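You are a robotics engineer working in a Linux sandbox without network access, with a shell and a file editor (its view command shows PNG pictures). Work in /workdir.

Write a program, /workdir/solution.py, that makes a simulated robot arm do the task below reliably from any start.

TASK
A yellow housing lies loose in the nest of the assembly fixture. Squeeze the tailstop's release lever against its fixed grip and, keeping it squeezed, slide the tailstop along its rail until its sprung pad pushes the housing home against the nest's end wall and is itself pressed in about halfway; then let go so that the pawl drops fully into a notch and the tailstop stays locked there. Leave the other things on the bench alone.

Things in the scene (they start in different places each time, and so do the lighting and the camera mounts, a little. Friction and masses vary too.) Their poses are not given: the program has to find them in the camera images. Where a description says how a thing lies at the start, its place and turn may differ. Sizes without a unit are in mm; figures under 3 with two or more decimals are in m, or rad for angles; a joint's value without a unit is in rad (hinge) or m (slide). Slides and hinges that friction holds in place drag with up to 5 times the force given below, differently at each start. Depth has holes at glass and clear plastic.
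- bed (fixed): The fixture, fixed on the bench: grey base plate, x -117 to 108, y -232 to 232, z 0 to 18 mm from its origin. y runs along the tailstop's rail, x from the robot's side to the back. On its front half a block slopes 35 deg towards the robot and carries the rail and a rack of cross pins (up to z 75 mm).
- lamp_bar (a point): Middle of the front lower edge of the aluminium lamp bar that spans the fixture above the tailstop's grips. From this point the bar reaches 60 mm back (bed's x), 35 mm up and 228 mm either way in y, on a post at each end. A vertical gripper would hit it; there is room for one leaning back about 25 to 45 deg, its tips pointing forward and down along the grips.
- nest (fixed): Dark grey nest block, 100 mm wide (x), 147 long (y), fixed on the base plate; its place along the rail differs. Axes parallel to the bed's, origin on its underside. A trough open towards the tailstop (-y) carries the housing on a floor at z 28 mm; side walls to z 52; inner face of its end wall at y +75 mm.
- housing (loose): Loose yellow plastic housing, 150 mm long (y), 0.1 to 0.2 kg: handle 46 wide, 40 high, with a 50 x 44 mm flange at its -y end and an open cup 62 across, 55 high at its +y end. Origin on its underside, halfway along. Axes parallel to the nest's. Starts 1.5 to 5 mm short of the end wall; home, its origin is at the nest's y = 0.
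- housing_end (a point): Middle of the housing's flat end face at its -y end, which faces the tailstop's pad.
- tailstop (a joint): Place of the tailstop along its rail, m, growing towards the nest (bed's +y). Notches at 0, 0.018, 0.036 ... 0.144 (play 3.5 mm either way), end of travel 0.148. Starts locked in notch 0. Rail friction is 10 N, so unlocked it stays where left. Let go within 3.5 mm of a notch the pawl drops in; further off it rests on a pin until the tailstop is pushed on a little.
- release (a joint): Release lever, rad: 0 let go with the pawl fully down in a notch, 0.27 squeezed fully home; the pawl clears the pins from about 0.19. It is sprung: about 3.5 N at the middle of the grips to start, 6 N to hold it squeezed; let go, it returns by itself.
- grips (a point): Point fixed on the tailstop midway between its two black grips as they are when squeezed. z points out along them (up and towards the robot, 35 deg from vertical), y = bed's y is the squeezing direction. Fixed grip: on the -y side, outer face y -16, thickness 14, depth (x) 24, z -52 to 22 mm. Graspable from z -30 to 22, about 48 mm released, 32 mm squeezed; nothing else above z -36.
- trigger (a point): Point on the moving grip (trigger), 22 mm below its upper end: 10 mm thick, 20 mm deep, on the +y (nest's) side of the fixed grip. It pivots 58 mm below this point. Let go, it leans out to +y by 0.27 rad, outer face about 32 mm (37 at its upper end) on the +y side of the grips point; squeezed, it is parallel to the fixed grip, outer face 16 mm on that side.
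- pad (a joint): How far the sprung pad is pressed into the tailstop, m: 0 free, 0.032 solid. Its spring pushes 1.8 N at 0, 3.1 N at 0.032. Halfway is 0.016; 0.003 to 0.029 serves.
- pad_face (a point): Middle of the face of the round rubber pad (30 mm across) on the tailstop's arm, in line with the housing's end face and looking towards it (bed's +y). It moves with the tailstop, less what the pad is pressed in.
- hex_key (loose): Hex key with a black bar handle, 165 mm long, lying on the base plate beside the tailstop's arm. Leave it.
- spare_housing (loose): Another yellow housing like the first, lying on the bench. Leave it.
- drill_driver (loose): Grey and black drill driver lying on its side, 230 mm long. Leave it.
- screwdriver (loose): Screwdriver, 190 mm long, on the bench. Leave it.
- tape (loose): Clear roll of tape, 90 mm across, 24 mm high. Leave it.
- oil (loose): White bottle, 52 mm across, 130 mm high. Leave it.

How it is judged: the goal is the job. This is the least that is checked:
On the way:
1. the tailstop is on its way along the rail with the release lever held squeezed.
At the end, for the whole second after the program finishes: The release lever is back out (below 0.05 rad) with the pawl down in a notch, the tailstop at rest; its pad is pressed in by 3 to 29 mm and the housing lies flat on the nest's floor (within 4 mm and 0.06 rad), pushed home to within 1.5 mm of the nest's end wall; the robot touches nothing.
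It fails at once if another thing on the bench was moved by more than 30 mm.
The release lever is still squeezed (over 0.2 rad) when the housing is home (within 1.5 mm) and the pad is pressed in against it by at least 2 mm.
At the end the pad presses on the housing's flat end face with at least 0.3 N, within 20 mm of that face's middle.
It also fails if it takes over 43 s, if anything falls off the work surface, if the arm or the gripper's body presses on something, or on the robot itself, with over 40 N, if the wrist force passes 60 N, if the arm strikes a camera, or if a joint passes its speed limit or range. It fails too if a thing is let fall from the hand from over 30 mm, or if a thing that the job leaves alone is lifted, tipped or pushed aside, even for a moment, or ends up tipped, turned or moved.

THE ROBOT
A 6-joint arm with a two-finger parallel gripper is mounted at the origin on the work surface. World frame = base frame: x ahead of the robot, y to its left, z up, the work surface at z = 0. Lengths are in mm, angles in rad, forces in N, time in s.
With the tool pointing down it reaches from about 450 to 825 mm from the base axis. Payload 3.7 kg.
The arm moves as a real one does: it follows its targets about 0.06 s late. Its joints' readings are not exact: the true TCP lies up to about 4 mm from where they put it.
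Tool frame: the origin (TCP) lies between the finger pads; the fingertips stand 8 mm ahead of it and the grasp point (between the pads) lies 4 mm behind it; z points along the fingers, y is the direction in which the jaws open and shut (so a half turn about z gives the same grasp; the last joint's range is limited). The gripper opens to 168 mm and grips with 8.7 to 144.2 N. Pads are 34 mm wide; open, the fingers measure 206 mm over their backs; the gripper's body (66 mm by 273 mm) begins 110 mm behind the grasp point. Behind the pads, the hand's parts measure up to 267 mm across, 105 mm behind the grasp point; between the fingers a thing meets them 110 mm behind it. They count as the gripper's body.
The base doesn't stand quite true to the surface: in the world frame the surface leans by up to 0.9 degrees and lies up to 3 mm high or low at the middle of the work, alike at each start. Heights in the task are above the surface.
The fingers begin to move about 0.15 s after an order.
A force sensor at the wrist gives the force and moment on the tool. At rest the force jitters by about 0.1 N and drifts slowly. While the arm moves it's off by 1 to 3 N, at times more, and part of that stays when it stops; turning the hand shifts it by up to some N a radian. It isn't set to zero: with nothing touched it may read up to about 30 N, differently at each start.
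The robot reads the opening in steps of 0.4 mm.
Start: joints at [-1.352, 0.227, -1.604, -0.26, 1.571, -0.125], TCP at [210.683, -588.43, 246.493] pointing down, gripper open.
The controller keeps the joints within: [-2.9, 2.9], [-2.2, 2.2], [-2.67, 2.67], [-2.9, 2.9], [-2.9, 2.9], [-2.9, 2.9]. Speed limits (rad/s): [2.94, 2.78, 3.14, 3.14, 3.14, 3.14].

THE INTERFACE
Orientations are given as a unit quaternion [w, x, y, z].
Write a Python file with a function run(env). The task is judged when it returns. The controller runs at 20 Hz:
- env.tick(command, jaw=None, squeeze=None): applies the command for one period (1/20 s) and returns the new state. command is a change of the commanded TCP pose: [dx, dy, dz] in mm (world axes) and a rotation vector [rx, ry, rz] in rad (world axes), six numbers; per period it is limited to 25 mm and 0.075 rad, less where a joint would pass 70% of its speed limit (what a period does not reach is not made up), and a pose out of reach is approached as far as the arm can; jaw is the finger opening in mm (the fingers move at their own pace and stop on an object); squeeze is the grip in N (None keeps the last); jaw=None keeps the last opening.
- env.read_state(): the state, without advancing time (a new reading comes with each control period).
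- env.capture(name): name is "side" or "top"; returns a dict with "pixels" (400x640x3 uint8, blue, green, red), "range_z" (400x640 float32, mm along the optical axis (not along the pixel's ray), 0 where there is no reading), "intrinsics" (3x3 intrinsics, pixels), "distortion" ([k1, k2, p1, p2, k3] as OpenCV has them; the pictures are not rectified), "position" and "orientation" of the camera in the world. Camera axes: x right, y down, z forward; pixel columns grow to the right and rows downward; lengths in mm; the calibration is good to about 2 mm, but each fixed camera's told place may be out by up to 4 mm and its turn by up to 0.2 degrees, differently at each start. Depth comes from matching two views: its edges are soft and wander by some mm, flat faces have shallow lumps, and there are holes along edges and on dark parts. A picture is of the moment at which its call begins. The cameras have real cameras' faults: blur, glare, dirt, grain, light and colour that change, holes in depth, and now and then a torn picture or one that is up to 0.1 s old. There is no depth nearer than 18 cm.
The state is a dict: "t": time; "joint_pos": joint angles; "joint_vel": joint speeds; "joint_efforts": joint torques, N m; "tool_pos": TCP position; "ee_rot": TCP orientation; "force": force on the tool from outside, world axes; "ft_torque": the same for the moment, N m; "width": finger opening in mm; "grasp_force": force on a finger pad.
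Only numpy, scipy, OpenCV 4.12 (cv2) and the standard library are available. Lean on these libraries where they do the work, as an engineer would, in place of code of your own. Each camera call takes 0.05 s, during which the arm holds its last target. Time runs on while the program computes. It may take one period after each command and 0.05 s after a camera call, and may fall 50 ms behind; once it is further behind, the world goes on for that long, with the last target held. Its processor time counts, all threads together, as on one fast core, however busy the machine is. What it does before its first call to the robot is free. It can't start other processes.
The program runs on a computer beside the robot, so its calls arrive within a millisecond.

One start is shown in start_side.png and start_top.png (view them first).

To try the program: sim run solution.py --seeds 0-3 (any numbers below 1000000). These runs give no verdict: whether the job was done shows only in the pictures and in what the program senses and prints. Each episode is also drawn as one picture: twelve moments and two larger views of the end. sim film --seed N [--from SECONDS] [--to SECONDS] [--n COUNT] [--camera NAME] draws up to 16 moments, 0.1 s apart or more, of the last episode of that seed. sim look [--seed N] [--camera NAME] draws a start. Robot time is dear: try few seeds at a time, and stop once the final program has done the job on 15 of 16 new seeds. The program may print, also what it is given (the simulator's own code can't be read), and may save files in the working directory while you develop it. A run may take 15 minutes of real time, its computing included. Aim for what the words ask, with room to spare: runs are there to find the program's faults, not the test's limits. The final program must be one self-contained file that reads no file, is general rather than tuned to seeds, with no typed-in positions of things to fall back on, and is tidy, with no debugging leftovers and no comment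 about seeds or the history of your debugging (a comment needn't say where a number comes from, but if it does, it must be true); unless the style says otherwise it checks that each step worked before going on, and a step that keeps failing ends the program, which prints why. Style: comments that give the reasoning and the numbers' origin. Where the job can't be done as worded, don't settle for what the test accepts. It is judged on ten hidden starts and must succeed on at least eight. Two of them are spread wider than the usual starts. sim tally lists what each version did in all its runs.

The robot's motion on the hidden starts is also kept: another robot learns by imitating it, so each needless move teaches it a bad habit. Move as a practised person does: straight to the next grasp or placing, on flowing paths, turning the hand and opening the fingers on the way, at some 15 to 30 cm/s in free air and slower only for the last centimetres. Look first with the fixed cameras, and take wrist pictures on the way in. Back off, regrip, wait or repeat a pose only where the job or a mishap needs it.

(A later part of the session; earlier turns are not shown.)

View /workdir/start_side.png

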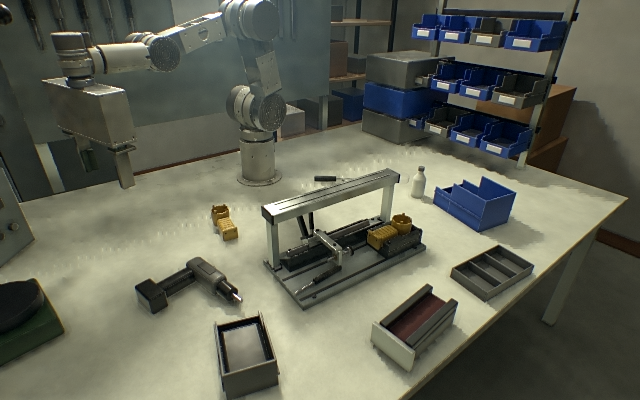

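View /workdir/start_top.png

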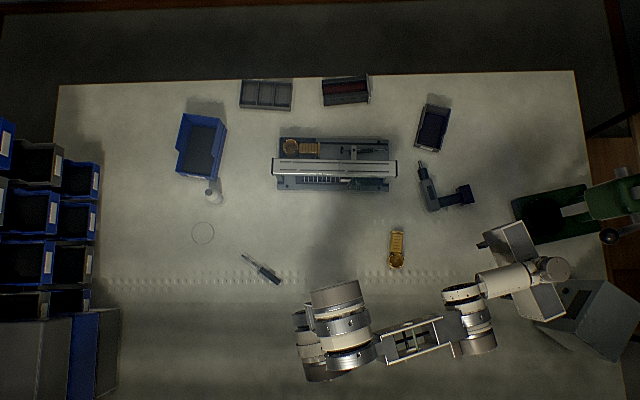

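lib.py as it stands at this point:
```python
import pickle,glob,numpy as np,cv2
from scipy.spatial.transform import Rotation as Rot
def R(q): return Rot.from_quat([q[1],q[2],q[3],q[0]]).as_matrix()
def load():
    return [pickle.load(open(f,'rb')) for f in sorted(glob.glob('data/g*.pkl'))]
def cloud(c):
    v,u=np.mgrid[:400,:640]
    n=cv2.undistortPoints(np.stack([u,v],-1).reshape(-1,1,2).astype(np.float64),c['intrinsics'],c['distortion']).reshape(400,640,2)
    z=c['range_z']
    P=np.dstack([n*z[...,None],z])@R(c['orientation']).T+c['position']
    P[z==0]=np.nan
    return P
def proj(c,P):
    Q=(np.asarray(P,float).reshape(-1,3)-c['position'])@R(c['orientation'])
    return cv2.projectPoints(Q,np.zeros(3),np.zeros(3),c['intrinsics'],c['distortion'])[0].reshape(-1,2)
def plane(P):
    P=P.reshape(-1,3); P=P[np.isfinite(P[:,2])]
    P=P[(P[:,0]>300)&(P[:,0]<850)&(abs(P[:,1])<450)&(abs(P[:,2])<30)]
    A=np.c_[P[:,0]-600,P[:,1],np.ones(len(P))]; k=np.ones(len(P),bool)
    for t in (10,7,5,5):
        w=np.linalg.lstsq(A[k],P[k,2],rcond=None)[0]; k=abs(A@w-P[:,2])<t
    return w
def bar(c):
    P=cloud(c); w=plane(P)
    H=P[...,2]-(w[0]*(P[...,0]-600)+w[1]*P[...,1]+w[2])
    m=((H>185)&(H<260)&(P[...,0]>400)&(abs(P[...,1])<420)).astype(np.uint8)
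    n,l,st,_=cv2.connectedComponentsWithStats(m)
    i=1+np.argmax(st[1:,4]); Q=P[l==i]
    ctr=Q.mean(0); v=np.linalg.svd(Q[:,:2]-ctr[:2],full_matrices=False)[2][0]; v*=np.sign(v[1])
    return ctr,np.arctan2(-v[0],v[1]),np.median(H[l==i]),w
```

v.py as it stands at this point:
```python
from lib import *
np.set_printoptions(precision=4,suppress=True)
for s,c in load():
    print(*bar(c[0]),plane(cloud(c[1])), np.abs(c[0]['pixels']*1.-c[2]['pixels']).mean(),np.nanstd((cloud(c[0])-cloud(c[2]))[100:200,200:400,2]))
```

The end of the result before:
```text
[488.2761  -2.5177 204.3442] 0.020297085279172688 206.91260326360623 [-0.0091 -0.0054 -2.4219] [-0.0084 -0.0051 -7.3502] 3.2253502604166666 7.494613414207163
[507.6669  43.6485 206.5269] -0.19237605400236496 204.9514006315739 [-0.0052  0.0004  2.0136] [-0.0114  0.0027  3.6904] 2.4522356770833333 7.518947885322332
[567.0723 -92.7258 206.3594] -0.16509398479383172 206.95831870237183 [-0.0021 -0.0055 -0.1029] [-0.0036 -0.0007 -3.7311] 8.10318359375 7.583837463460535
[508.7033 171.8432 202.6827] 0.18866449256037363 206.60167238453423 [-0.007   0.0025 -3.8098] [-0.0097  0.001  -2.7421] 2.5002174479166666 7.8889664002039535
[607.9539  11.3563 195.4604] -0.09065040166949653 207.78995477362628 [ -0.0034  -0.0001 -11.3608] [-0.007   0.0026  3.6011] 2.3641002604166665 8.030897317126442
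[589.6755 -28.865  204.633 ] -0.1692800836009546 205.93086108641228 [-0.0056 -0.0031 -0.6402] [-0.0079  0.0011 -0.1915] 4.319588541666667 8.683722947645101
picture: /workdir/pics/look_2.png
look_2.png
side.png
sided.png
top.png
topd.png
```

```bash
cd /workdir; cat >> lib.py <<'E'
def frame(p,w=(-0.007,-0.001)):
    return (Rot.from_rotvec([w[1],-w[0],0])*Rot.from_rotvec([0,0,p[3]])).as_matrix(),np.array(p[:3])
def rect(c,F,o,du,dv,nu,nv,im=None):
    v,u=np.mgrid[:nv,:nu]
    P=np.array(o)+u[...,None]*np.array(du)+v[...,None]*np.array(dv)
    uv=proj(c,P.reshape(-1,3)@F[0].T+F[1]).reshape(nv,nu,2).astype(np.float32)
    return cv2.remap(c['pixels'] if im is None else im,uv[...,0],uv[...,1],cv2.INTER_CUBIC)
def avg(cs):
    c=dict(cs[0]); c['pixels']=np.mean([k['pixels'] for k in cs],0).astype(np.float32); return c
E
cat > v.py <<'E'
from lib import *
ims=[]
for s,c in load():
    ctr,yaw,h,w=bar(c[0]); F=frame([ctr[0],ctr[1],-2,yaw])
    row=[]
    for k in (0,1):
      for z in (18,206):
        im=rect(avg(c[k::2]),F,[200,260,z],[0,-1,0],[-1,0,0],520,300); row.append(im/np.percentile(im,95)*230)
    ims.append(np.hstack(row))
im=np.vstack(ims[:5])
cv2.imwrite('pics/a.png',np.clip(im,0,255))
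E
python3 v.py
```

View /workdir/pics/a.png

View /workdir/pics/look_2.png

```text
[ WARN:0@2.331] global loadsave.cpp:1063 imwrite_ Unsupported depth image for selected encoder is fallbacked to CV_8U.
```

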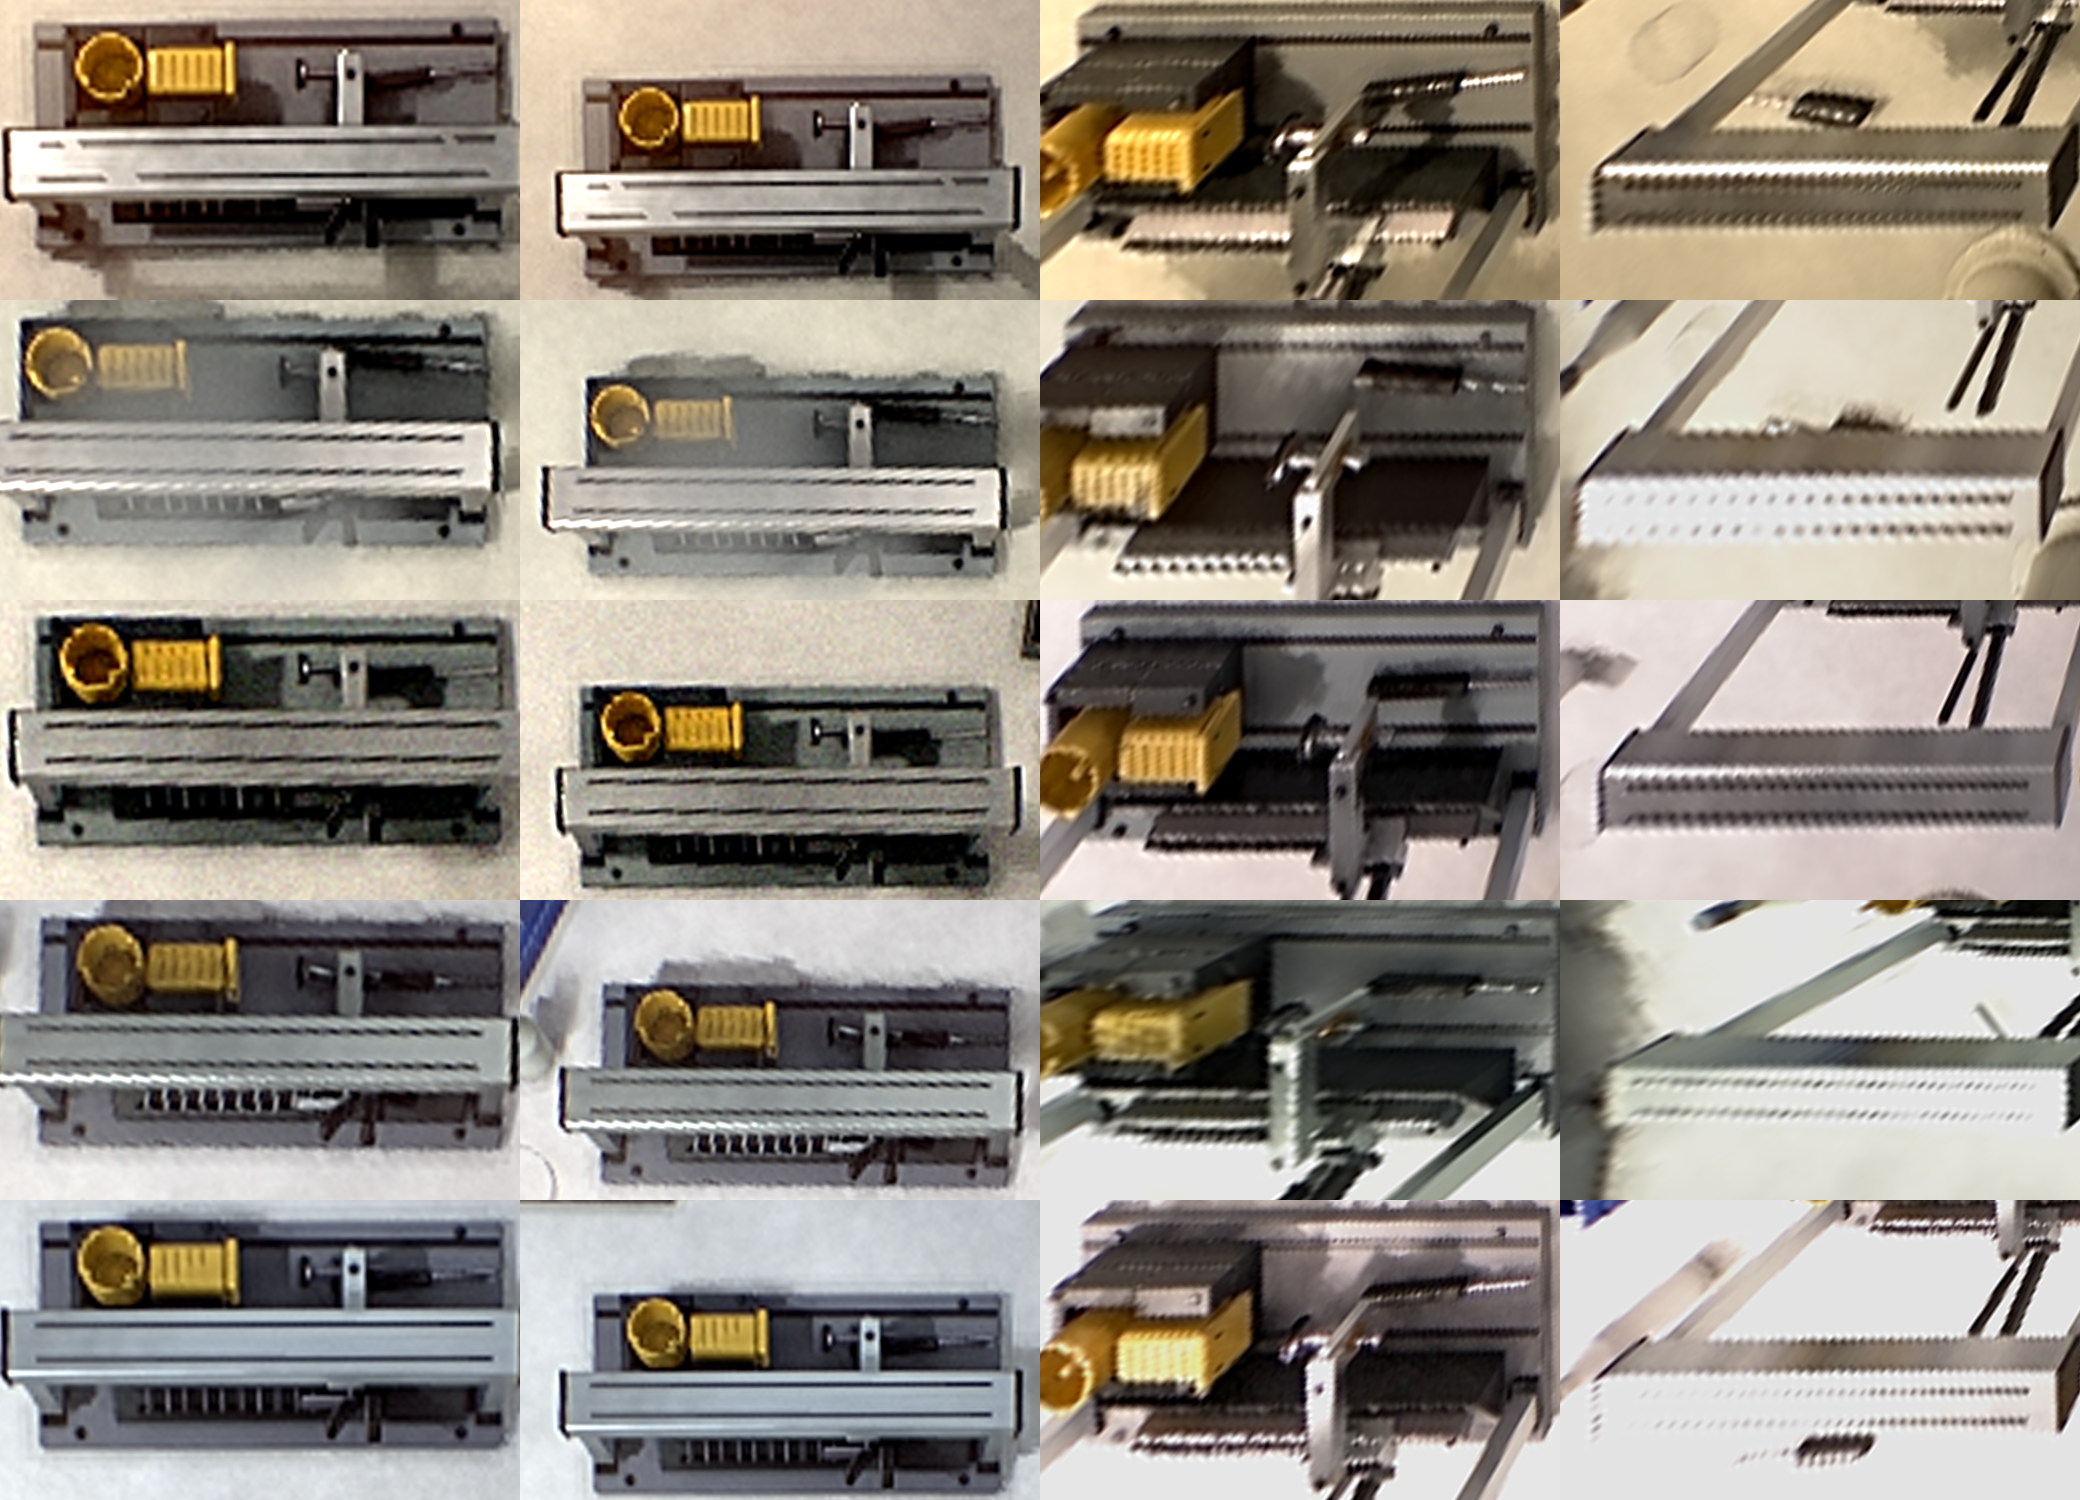

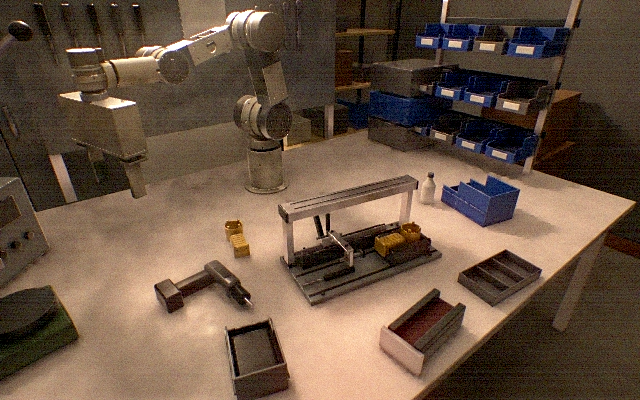

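```bash
cd /workdir; cat >> lib.py <<'E'
from scipy.optimize import least_squares
from scipy.ndimage import gaussian_filter1d
import itertools
def outline(lo,hi,eye,step=45):
    lo,hi=np.array(lo,float),np.array(hi,float); out=[]
    for a in range(2):
        b=1-a
        for sb,sz in itertools.product((0,1),(0,1)):
            p=np.zeros(3); p[b]=(lo,hi)[sb][b]; p[2]=(lo,hi)[sz][2]
            if ((eye[b]>p[b])==sb)==((eye[2]>p[2])==sz): continue
            n=max(1,int((hi[a]-lo[a])//step)); t=np.linspace(lo[a]+6,hi[a]-6,n+1)
            for i in range(n):
                A=p.copy();B=p.copy();A[a]=t[i];B[a]=t[i+1]; out.append((A,B))
    return np.array(out)
def measure(c,F,seg,ctr,reach,pol):
    g=np.sqrt(c['pixels'].mean(2)).astype(np.float32)
    uv=proj(c,seg.reshape(-1,3)@F[0].T+F[1]).reshape(-1,2,2)
    d=uv[:,1]-uv[:,0]; n=np.c_[d[:,1],-d[:,0]]; n/=np.linalg.norm(n,axis=1)[:,None]
    m=uv.mean(1); n*=np.sign(((m-proj(c,F[0]@ctr+F[1]))*n).sum(1))[:,None]
    s=np.arange(-reach-1,reach+1.01,.25); t=np.linspace(0,1,12)
    P=(uv[:,0,None,None]+t[None,None,:,None]*d[:,None,None]+s[None,:,None,None]*n[:,None,None]).astype(np.float32)
    pr=cv2.remap(g,P.reshape(-1,12,2),None,cv2.INTER_LINEAR).mean(1).reshape(len(seg),-1)
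    G=gaussian_filter1d(pr,2,axis=1,order=1)[:,4:-4]; s=s[4:-4]
    G=G if pol else abs(G)
    i=G.argmax(1); ok=(i>0)&(i<len(s)-1)&(G.max(1)>.06)
    return (m+s[i,None]*n),n,ok
E
cat > fit.py <<'E'
from lib import *
np.set_printoptions(precision=3,suppress=True,linewidth=150)
D=load(); res=[]; ims=[]
for s,c in D:
    ctr,yaw,h,w=bar(c[0]); cams=[avg(c[0::2]),avg(c[1::2])]
    # x y z yaw, camoffs(6), barx barz, tilt
    p=np.r_[ctr[0]+72*np.cos(yaw),ctr[1]+72*np.sin(yaw),-2,yaw,np.zeros(6),0,0,-.007,-.001]
    for reach in (4,3,2,1.5):
        obs=[]
        for k,cam in enumerate(cams):
            F=frame(p,p[12:]); F=(F[0],F[1]+p[4+3*k:7+3*k]); eye=(cam['position']-F[1])@F[0]
            for b,(lo,hi) in enumerate((([-117,-232,0],[108,232,18]),([-102,-228,171],[-42,228,206]))):
                seg=outline(lo,hi,eye); off=b*np.array([p[10],0,p[11]])
                if b==0 and k==1: seg=seg[seg[:,:,0].mean(1)>-60]; seg=seg[seg[:,:,1].mean(1)<231]
                m,n,ok=measure(cam,F,seg+off,(np.array(lo)+hi)/2,reach,b==0)
                obs.append((k,b,seg.mean(1)[ok],m[ok],n[ok]))
        def f(p):
            F=frame(p,p[12:]); r=[]
            for k,b,X,m,n in obs:
                r.append(((proj(cams[k],(X+b*np.array([p[10],0,p[11]]))@F[0].T+F[1]+p[4+3*k:7+3*k])-m)*n).sum(1)/.4)
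            return np.concatenate(r+[p[4:10]/3,[(p[2]+2)/5],(p[12:]-[-.007,-.001])/.003])
        p=least_squares(f,p,loss='soft_l1',x_scale='jac').x
    print(p,np.median(abs(f(p)))*.4); res.append(p)
    row=[]
    for k,cam in enumerate(cams):
        u,v=proj(cam,p[:3]+[-20,0,90])[0].astype(int); o=np.array([u-105,v-75])
        im=cv2.resize(cam['pixels'][o[1]:o[1]+150,o[0]:o[0]+210].astype(np.uint8),None,fx=4,fy=4,interpolation=cv2.INTER_CUBIC)
        F=frame(p,p[12:])
        for kk,b,X,m,n in obs:
            if kk==k:
                for a,q in zip(m,proj(cam,(X+b*np.array([p[10],0,p[11]]))@F[0].T+F[1]+p[4+3*k:7+3*k])):
                    cv2.circle(im,tuple(((a-o+.5)*4).astype(int)),2,(0,0,255),-1);cv2.circle(im,tuple(((q-o+.5)*4).astype(int)),2,(0,255,0),-1)
        row.append(im)
    ims.append(np.hstack(row))
cv2.imwrite('pics/a.png',np.vstack(ims[1:4])); np.save('poses',res)
E
python3 fit.py
```

View /workdir/pics/a.png

```text
[559.612  -5.609  -2.45    0.032  -0.531  -3.573   2.333   0.531   3.572  -2.691   1.995   2.244  -0.001  -0.001] 0.3092674229484213
[579.511  35.175   0.934  -0.189   1.405   0.834   1.561  -1.405  -0.834  -0.48    0.686   1.608  -0.003  -0.001] 0.27746229848216103
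[ 638.914 -115.711   -1.24    -0.163    0.354    2.111    0.028   -0.354   -2.111    0.243    1.285   -0.992   -0.006   -0.001] 0.24872463475214374
[582.529 173.43   -5.918   0.18    0.46    2.028   0.374  -0.46   -2.028  -1.704  -1.732   8.573  -0.007  -0.001] 0.21194425187277377
[677.761  -5.038  -2.276  -0.088   0.774  -0.409  -0.482  -0.774   0.409   0.38   -2.506   8.66   -0.007   0.002] 0.14671864134506252
[665.416 -36.406  -3.558  -0.167   0.731  -0.433  -5.854  -0.731   0.433   3.037  -0.635   0.132  -0.007  -0.   ] 0.2918261579750309
```

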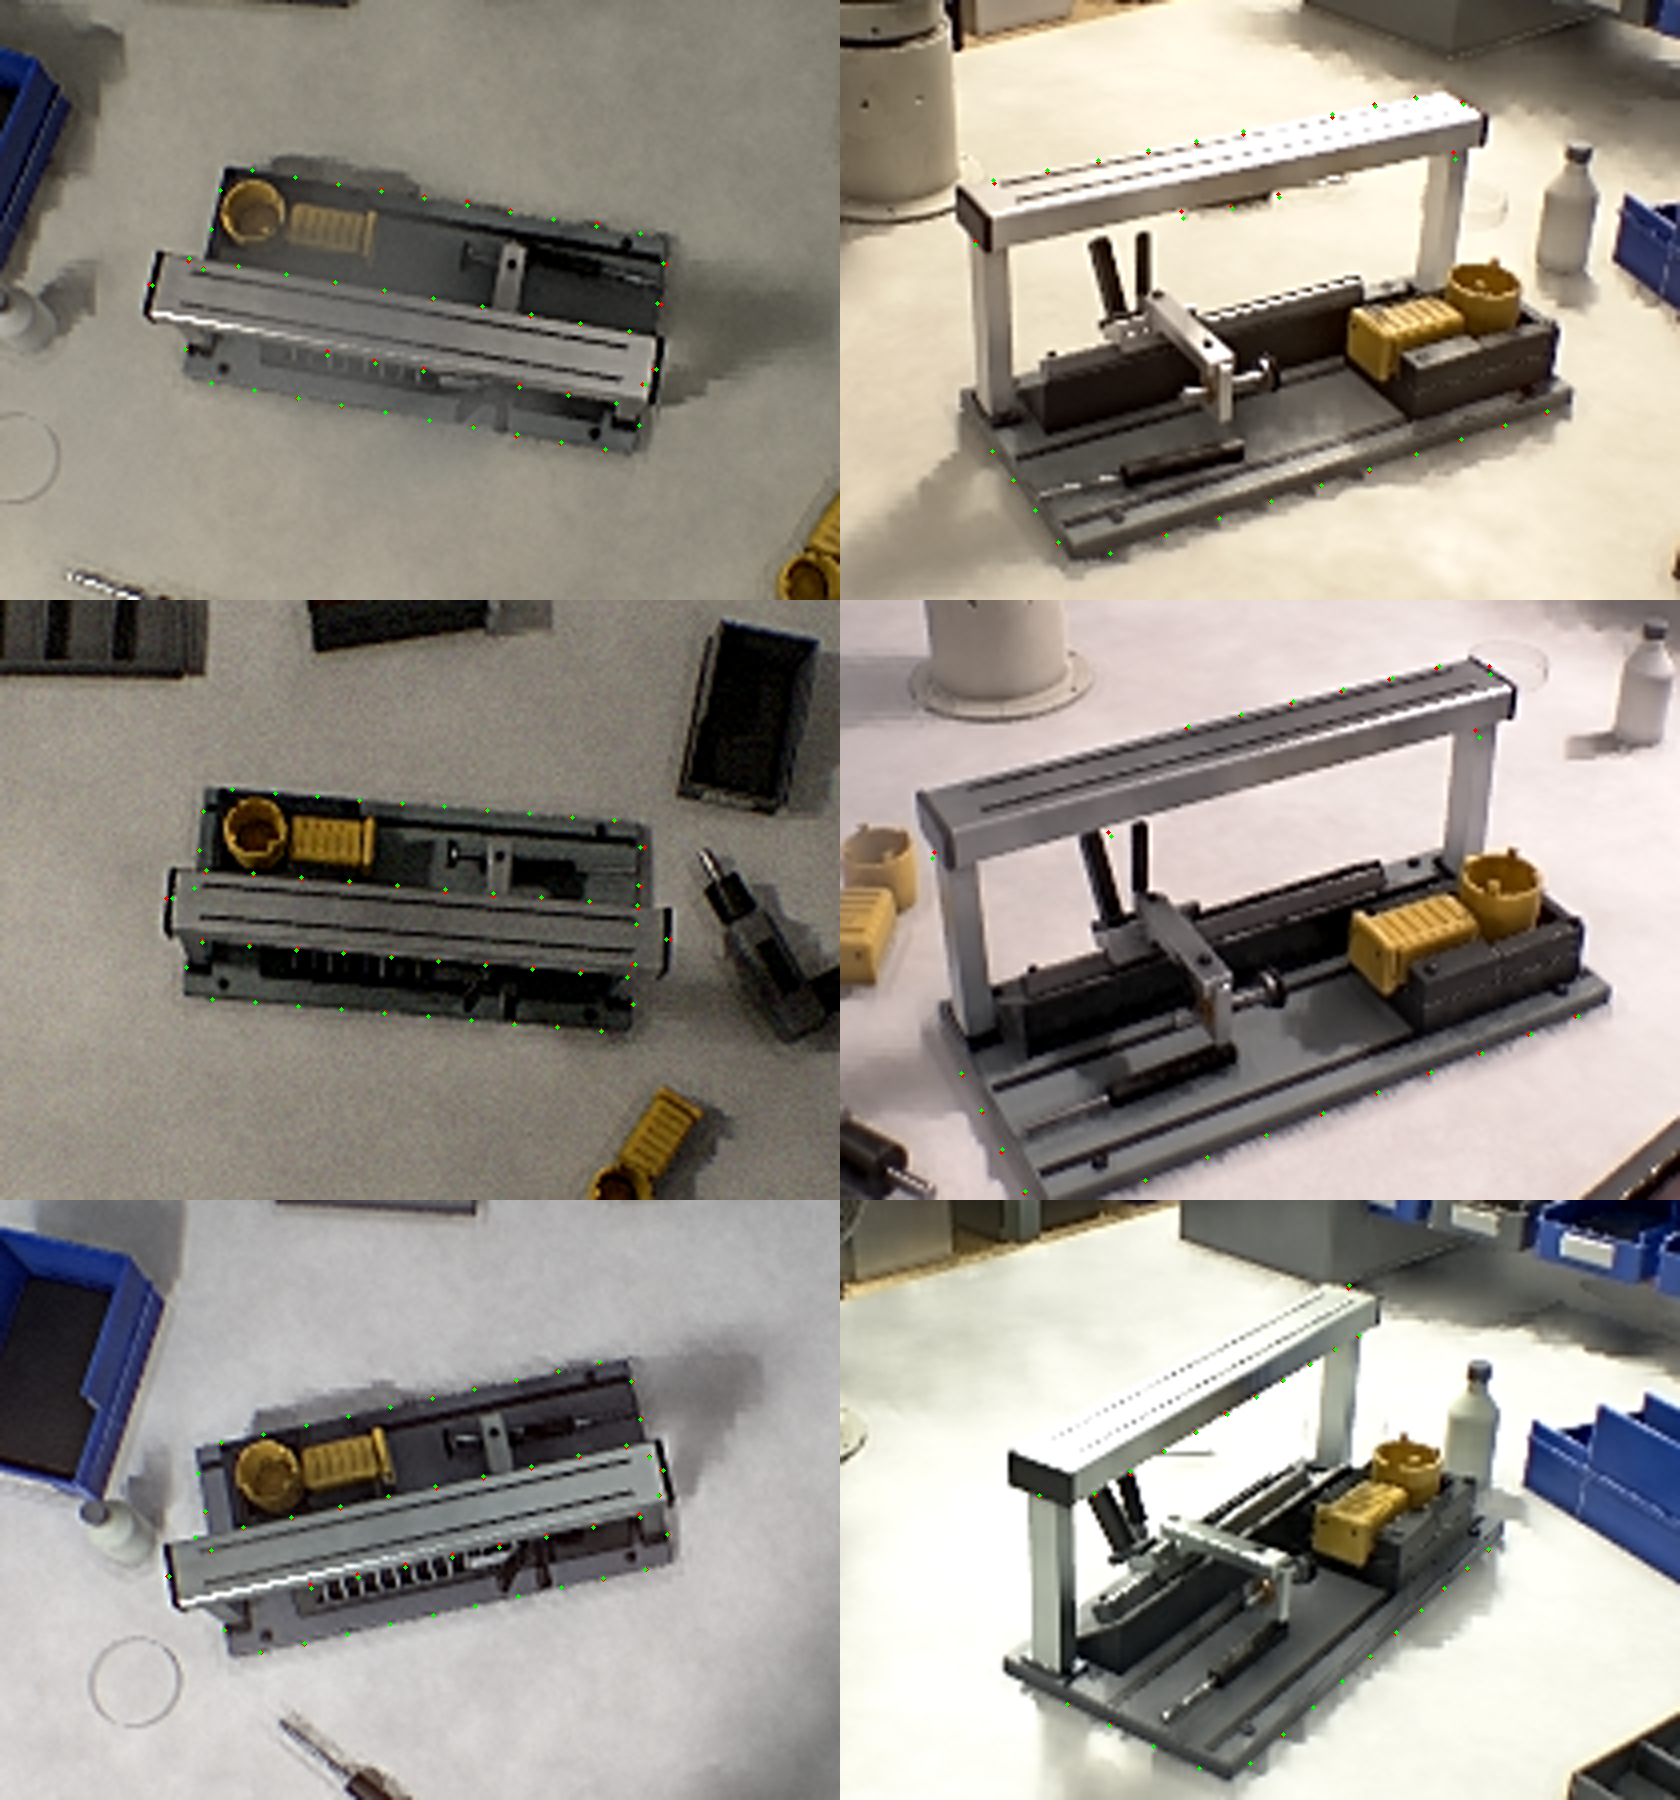

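```bash
cd /workdir; sed -i 's/np.zeros(6),0,0,/np.zeros(6),-2,9,/' fit.py; python3 fit.py; python3 - <<'E'
from lib import *
for (s,c),p in zip(load(),np.load('poses.npy')):
    F=frame(p,p[12:])
    for k in (0,1):
        P=((cloud(c[k])-F[1])@F[0]).reshape(-1,3)
        m=(abs(P[:,0]+74)<15)&(abs(P[:,1])<200)&(P[:,2]>150)
        m2=(abs(P[:,0]-170)<35)&(abs(P[:,1])<200)
        print(np.median(P[m,2]).round(1),np.median(P[m2,2]).round(1),end=' | ')
    print()
E
```

```text
[559.666  -5.608  -2.406   0.032  -0.572  -3.648   2.367   0.572   3.648  -2.694   1.959   2.287  -0.001  -0.001] 0.315663563621537
[579.417  35.248   0.94   -0.189   1.474   0.887   1.5    -1.474  -0.887  -0.434   0.787   1.536  -0.002  -0.001] 0.27743047301121954
[ 638.204 -115.31    -2.178   -0.162    1.375    1.995    0.385   -1.375   -1.995   -0.452   -1.182    6.671   -0.006   -0.001] 0.19409295301765686
[582.489 173.695  -6.53    0.18    0.696   2.044   0.104  -0.696  -2.043  -1.459  -1.786   8.788  -0.007  -0.001] 0.19078582132555902
[677.862  -5.331  -1.371  -0.088   0.412  -0.143  -0.26   -0.412   0.143   0.49   -2.175   8.187  -0.007   0.003] 0.132922135047235
[665.235 -36.465  -4.473  -0.165   1.955  -0.866  -7.365  -1.955   0.867   2.636  -3.036   5.908  -0.007   0.001] 0.2616058044195227
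209.6 0.8 | 204.9 -6.4 | 
207.9 -1.2 | 209.9 1.6 | 
211.2 2.9 | 207.7 -1.2 | 
211.6 2.0 | 211.6 3.3 | 
198.4 -10.7 | 212.3 4.2 | 
211.0 2.3 | 211.7 3.4 |
```

```bash
cd /workdir; sed -i 's/np.zeros(6),-2,9,/np.zeros(6),-1,4,/; s/\[(p\[2\]+2)\/5\]/[(p[2]+2)\/5],(p[10:12]-[-1,4])*50/' fit.py; python3 fit.py; cat > ov.py <<'E'
from lib import *
import sys
G=np.array([-113.,-72,121]); PAD=np.array([48.,-41,50])
if len(sys.argv)>1: G=np.array(eval(sys.argv[1]),float); PAD=np.array(eval(sys.argv[2]),float)
RG=Rot.from_rotvec([0,-np.radians(35),0]).as_matrix()
def box(lo,hi):
    V=np.array(list(itertools.product(*zip(lo,hi))),float)
    return np.array([(V[i],V[j]) for i in range(8) for j in range(i) if bin(i^j).count('1')==1])
fx=box([-12,-16,-52],[12,-2,22])
tr=(box([-10,6,-40],[10,16,22])-[0,11,-58])@Rot.from_rotvec([-.27,0,0]).as_matrix().T+[0,11,-58]
a=np.linspace(0,2*np.pi,17); ci=PAD+15*np.c_[np.cos(a),0*a,np.sin(a)]
S=np.vstack([np.vstack([fx,tr])@RG.T+G,np.stack([ci[1:],ci[:-1]],1)])
rows=[]
for (s,c),p in zip(load(),np.load('poses.npy')):
    row=[]
    for k in (0,1):
      cam=avg(c[k::2]);F=frame(p,p[12:]); F=(F[0],F[1]+p[4+3*k:7+3*k])
      for X in (G,PAD):
        o=proj(cam,F[0]@X+F[1])[0].astype(int)-18; z=9
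        im=cam['pixels'][o[1]:o[1]+36,o[0]:o[0]+36]; im=255*(im/im.max())**.7
        im=cv2.resize(im.astype(np.uint8),None,fx=z,fy=z,interpolation=cv2.INTER_CUBIC)
        for e in ((proj(cam,S.reshape(-1,3)@F[0].T+F[1])-o+.5)*z).reshape(-1,2,2).astype(int): cv2.line(im,tuple(e[0]),tuple(e[1]),(0,255,0),1)
        row.append(im)
    rows.append(np.vstack(row))
cv2.imwrite('pics/a.png',np.hstack(rows[:6]))
E
python3 ov.py
```

View /workdir/pics/a.png

```text
[557.26   -4.212  -2.905   0.032   1.817  -5.159   4.015  -1.817   5.158  -6.5    -0.999   4.     -0.009  -0.001] 0.35426269934663634
[577.91   36.005  -0.465  -0.19    3.054  -0.153   3.363  -3.054   0.153  -2.082  -0.999   4.     -0.006  -0.001] 0.26091777446808184
[ 636.517 -114.393   -4.27    -0.164    3.273    0.961    1.638   -3.273   -0.961   -3.178   -0.999    4.      -0.007   -0.003] 0.24736104067333875
[585.316 170.18   -1.832   0.181  -2.619   5.559  -1.934   2.619  -5.559   2.038  -1.      4.001  -0.008  -0.002] 0.18347093968834333
[681.377  -8.149   0.76   -0.087  -3.243   2.575  -2.545   3.243  -2.575   8.037  -1.      4.001  -0.007   0.003] 0.26083160786162896
[663.176 -34.901  -7.505  -0.166   3.314  -2.131  -3.575  -3.314   2.131   1.02   -1.      4.     -0.004  -0.   ] 0.2799492148663301
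```

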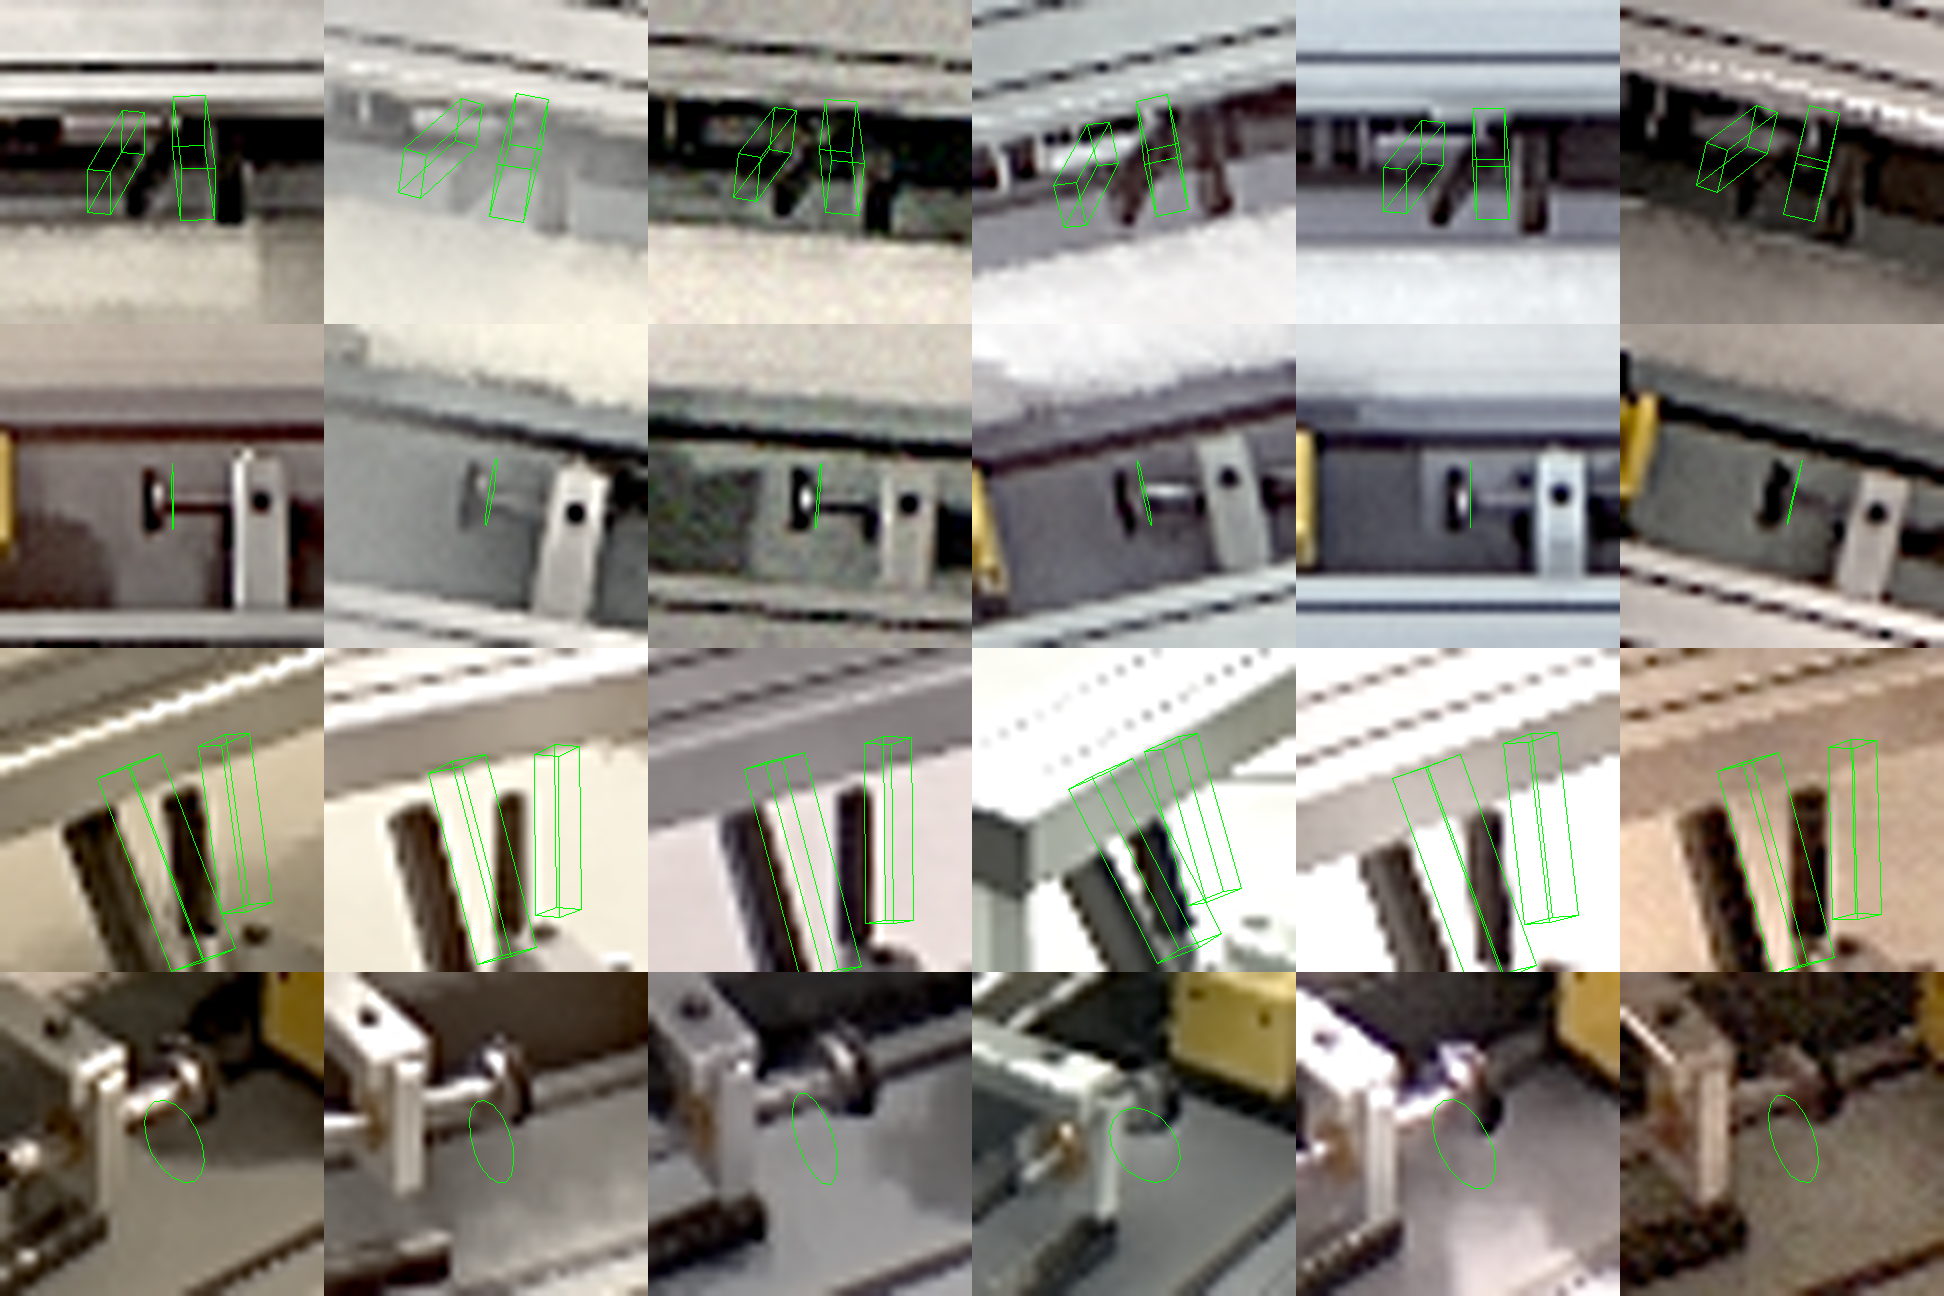

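```bash
cd /workdir; sed -i 's/if b==0 and k==1: seg=/if b==1: continue\n                if b==0 and k==1: seg=/; s/-\[-.007,-.001\])\/.003/-[-.007,-.001])\/.0005/' fit.py; python3 fit.py; python3 ov.py "[-111,-90,112]" "[44,-28,68]"
```

View /workdir/pics/a.png

```text
[561.354  -7.401   0.145   0.032  -2.449  -2.032   1.543   2.449   2.032  -0.68   -1.      4.     -0.007  -0.001] 0.21173070950592632
[579.638  33.674   3.544  -0.189   0.077   1.307   2.913  -0.077  -1.308  -0.778  -1.      4.     -0.007  -0.001] 0.16575551971977093
[ 638.498 -115.914   -1.445   -0.162    0.8      2.291    0.307   -0.8     -2.292   -0.107   -1.       4.      -0.007   -0.001] 0.044140779571249074
[582.765 173.119  -4.963   0.18   -0.077   1.88    0.603   0.077  -1.88   -1.745  -1.      4.     -0.007  -0.001] 0.02595046494112692
[677.808  -5.12   -1.778  -0.087   0.487  -0.059  -0.334  -0.487   0.059   0.416  -1.      4.     -0.007  -0.001] 0.06495805063422076
[664.234 -36.201  -3.612  -0.163   1.034  -0.9    -2.409  -1.034   0.9     1.478  -1.      4.     -0.007  -0.001] 0.1378069832731101
```

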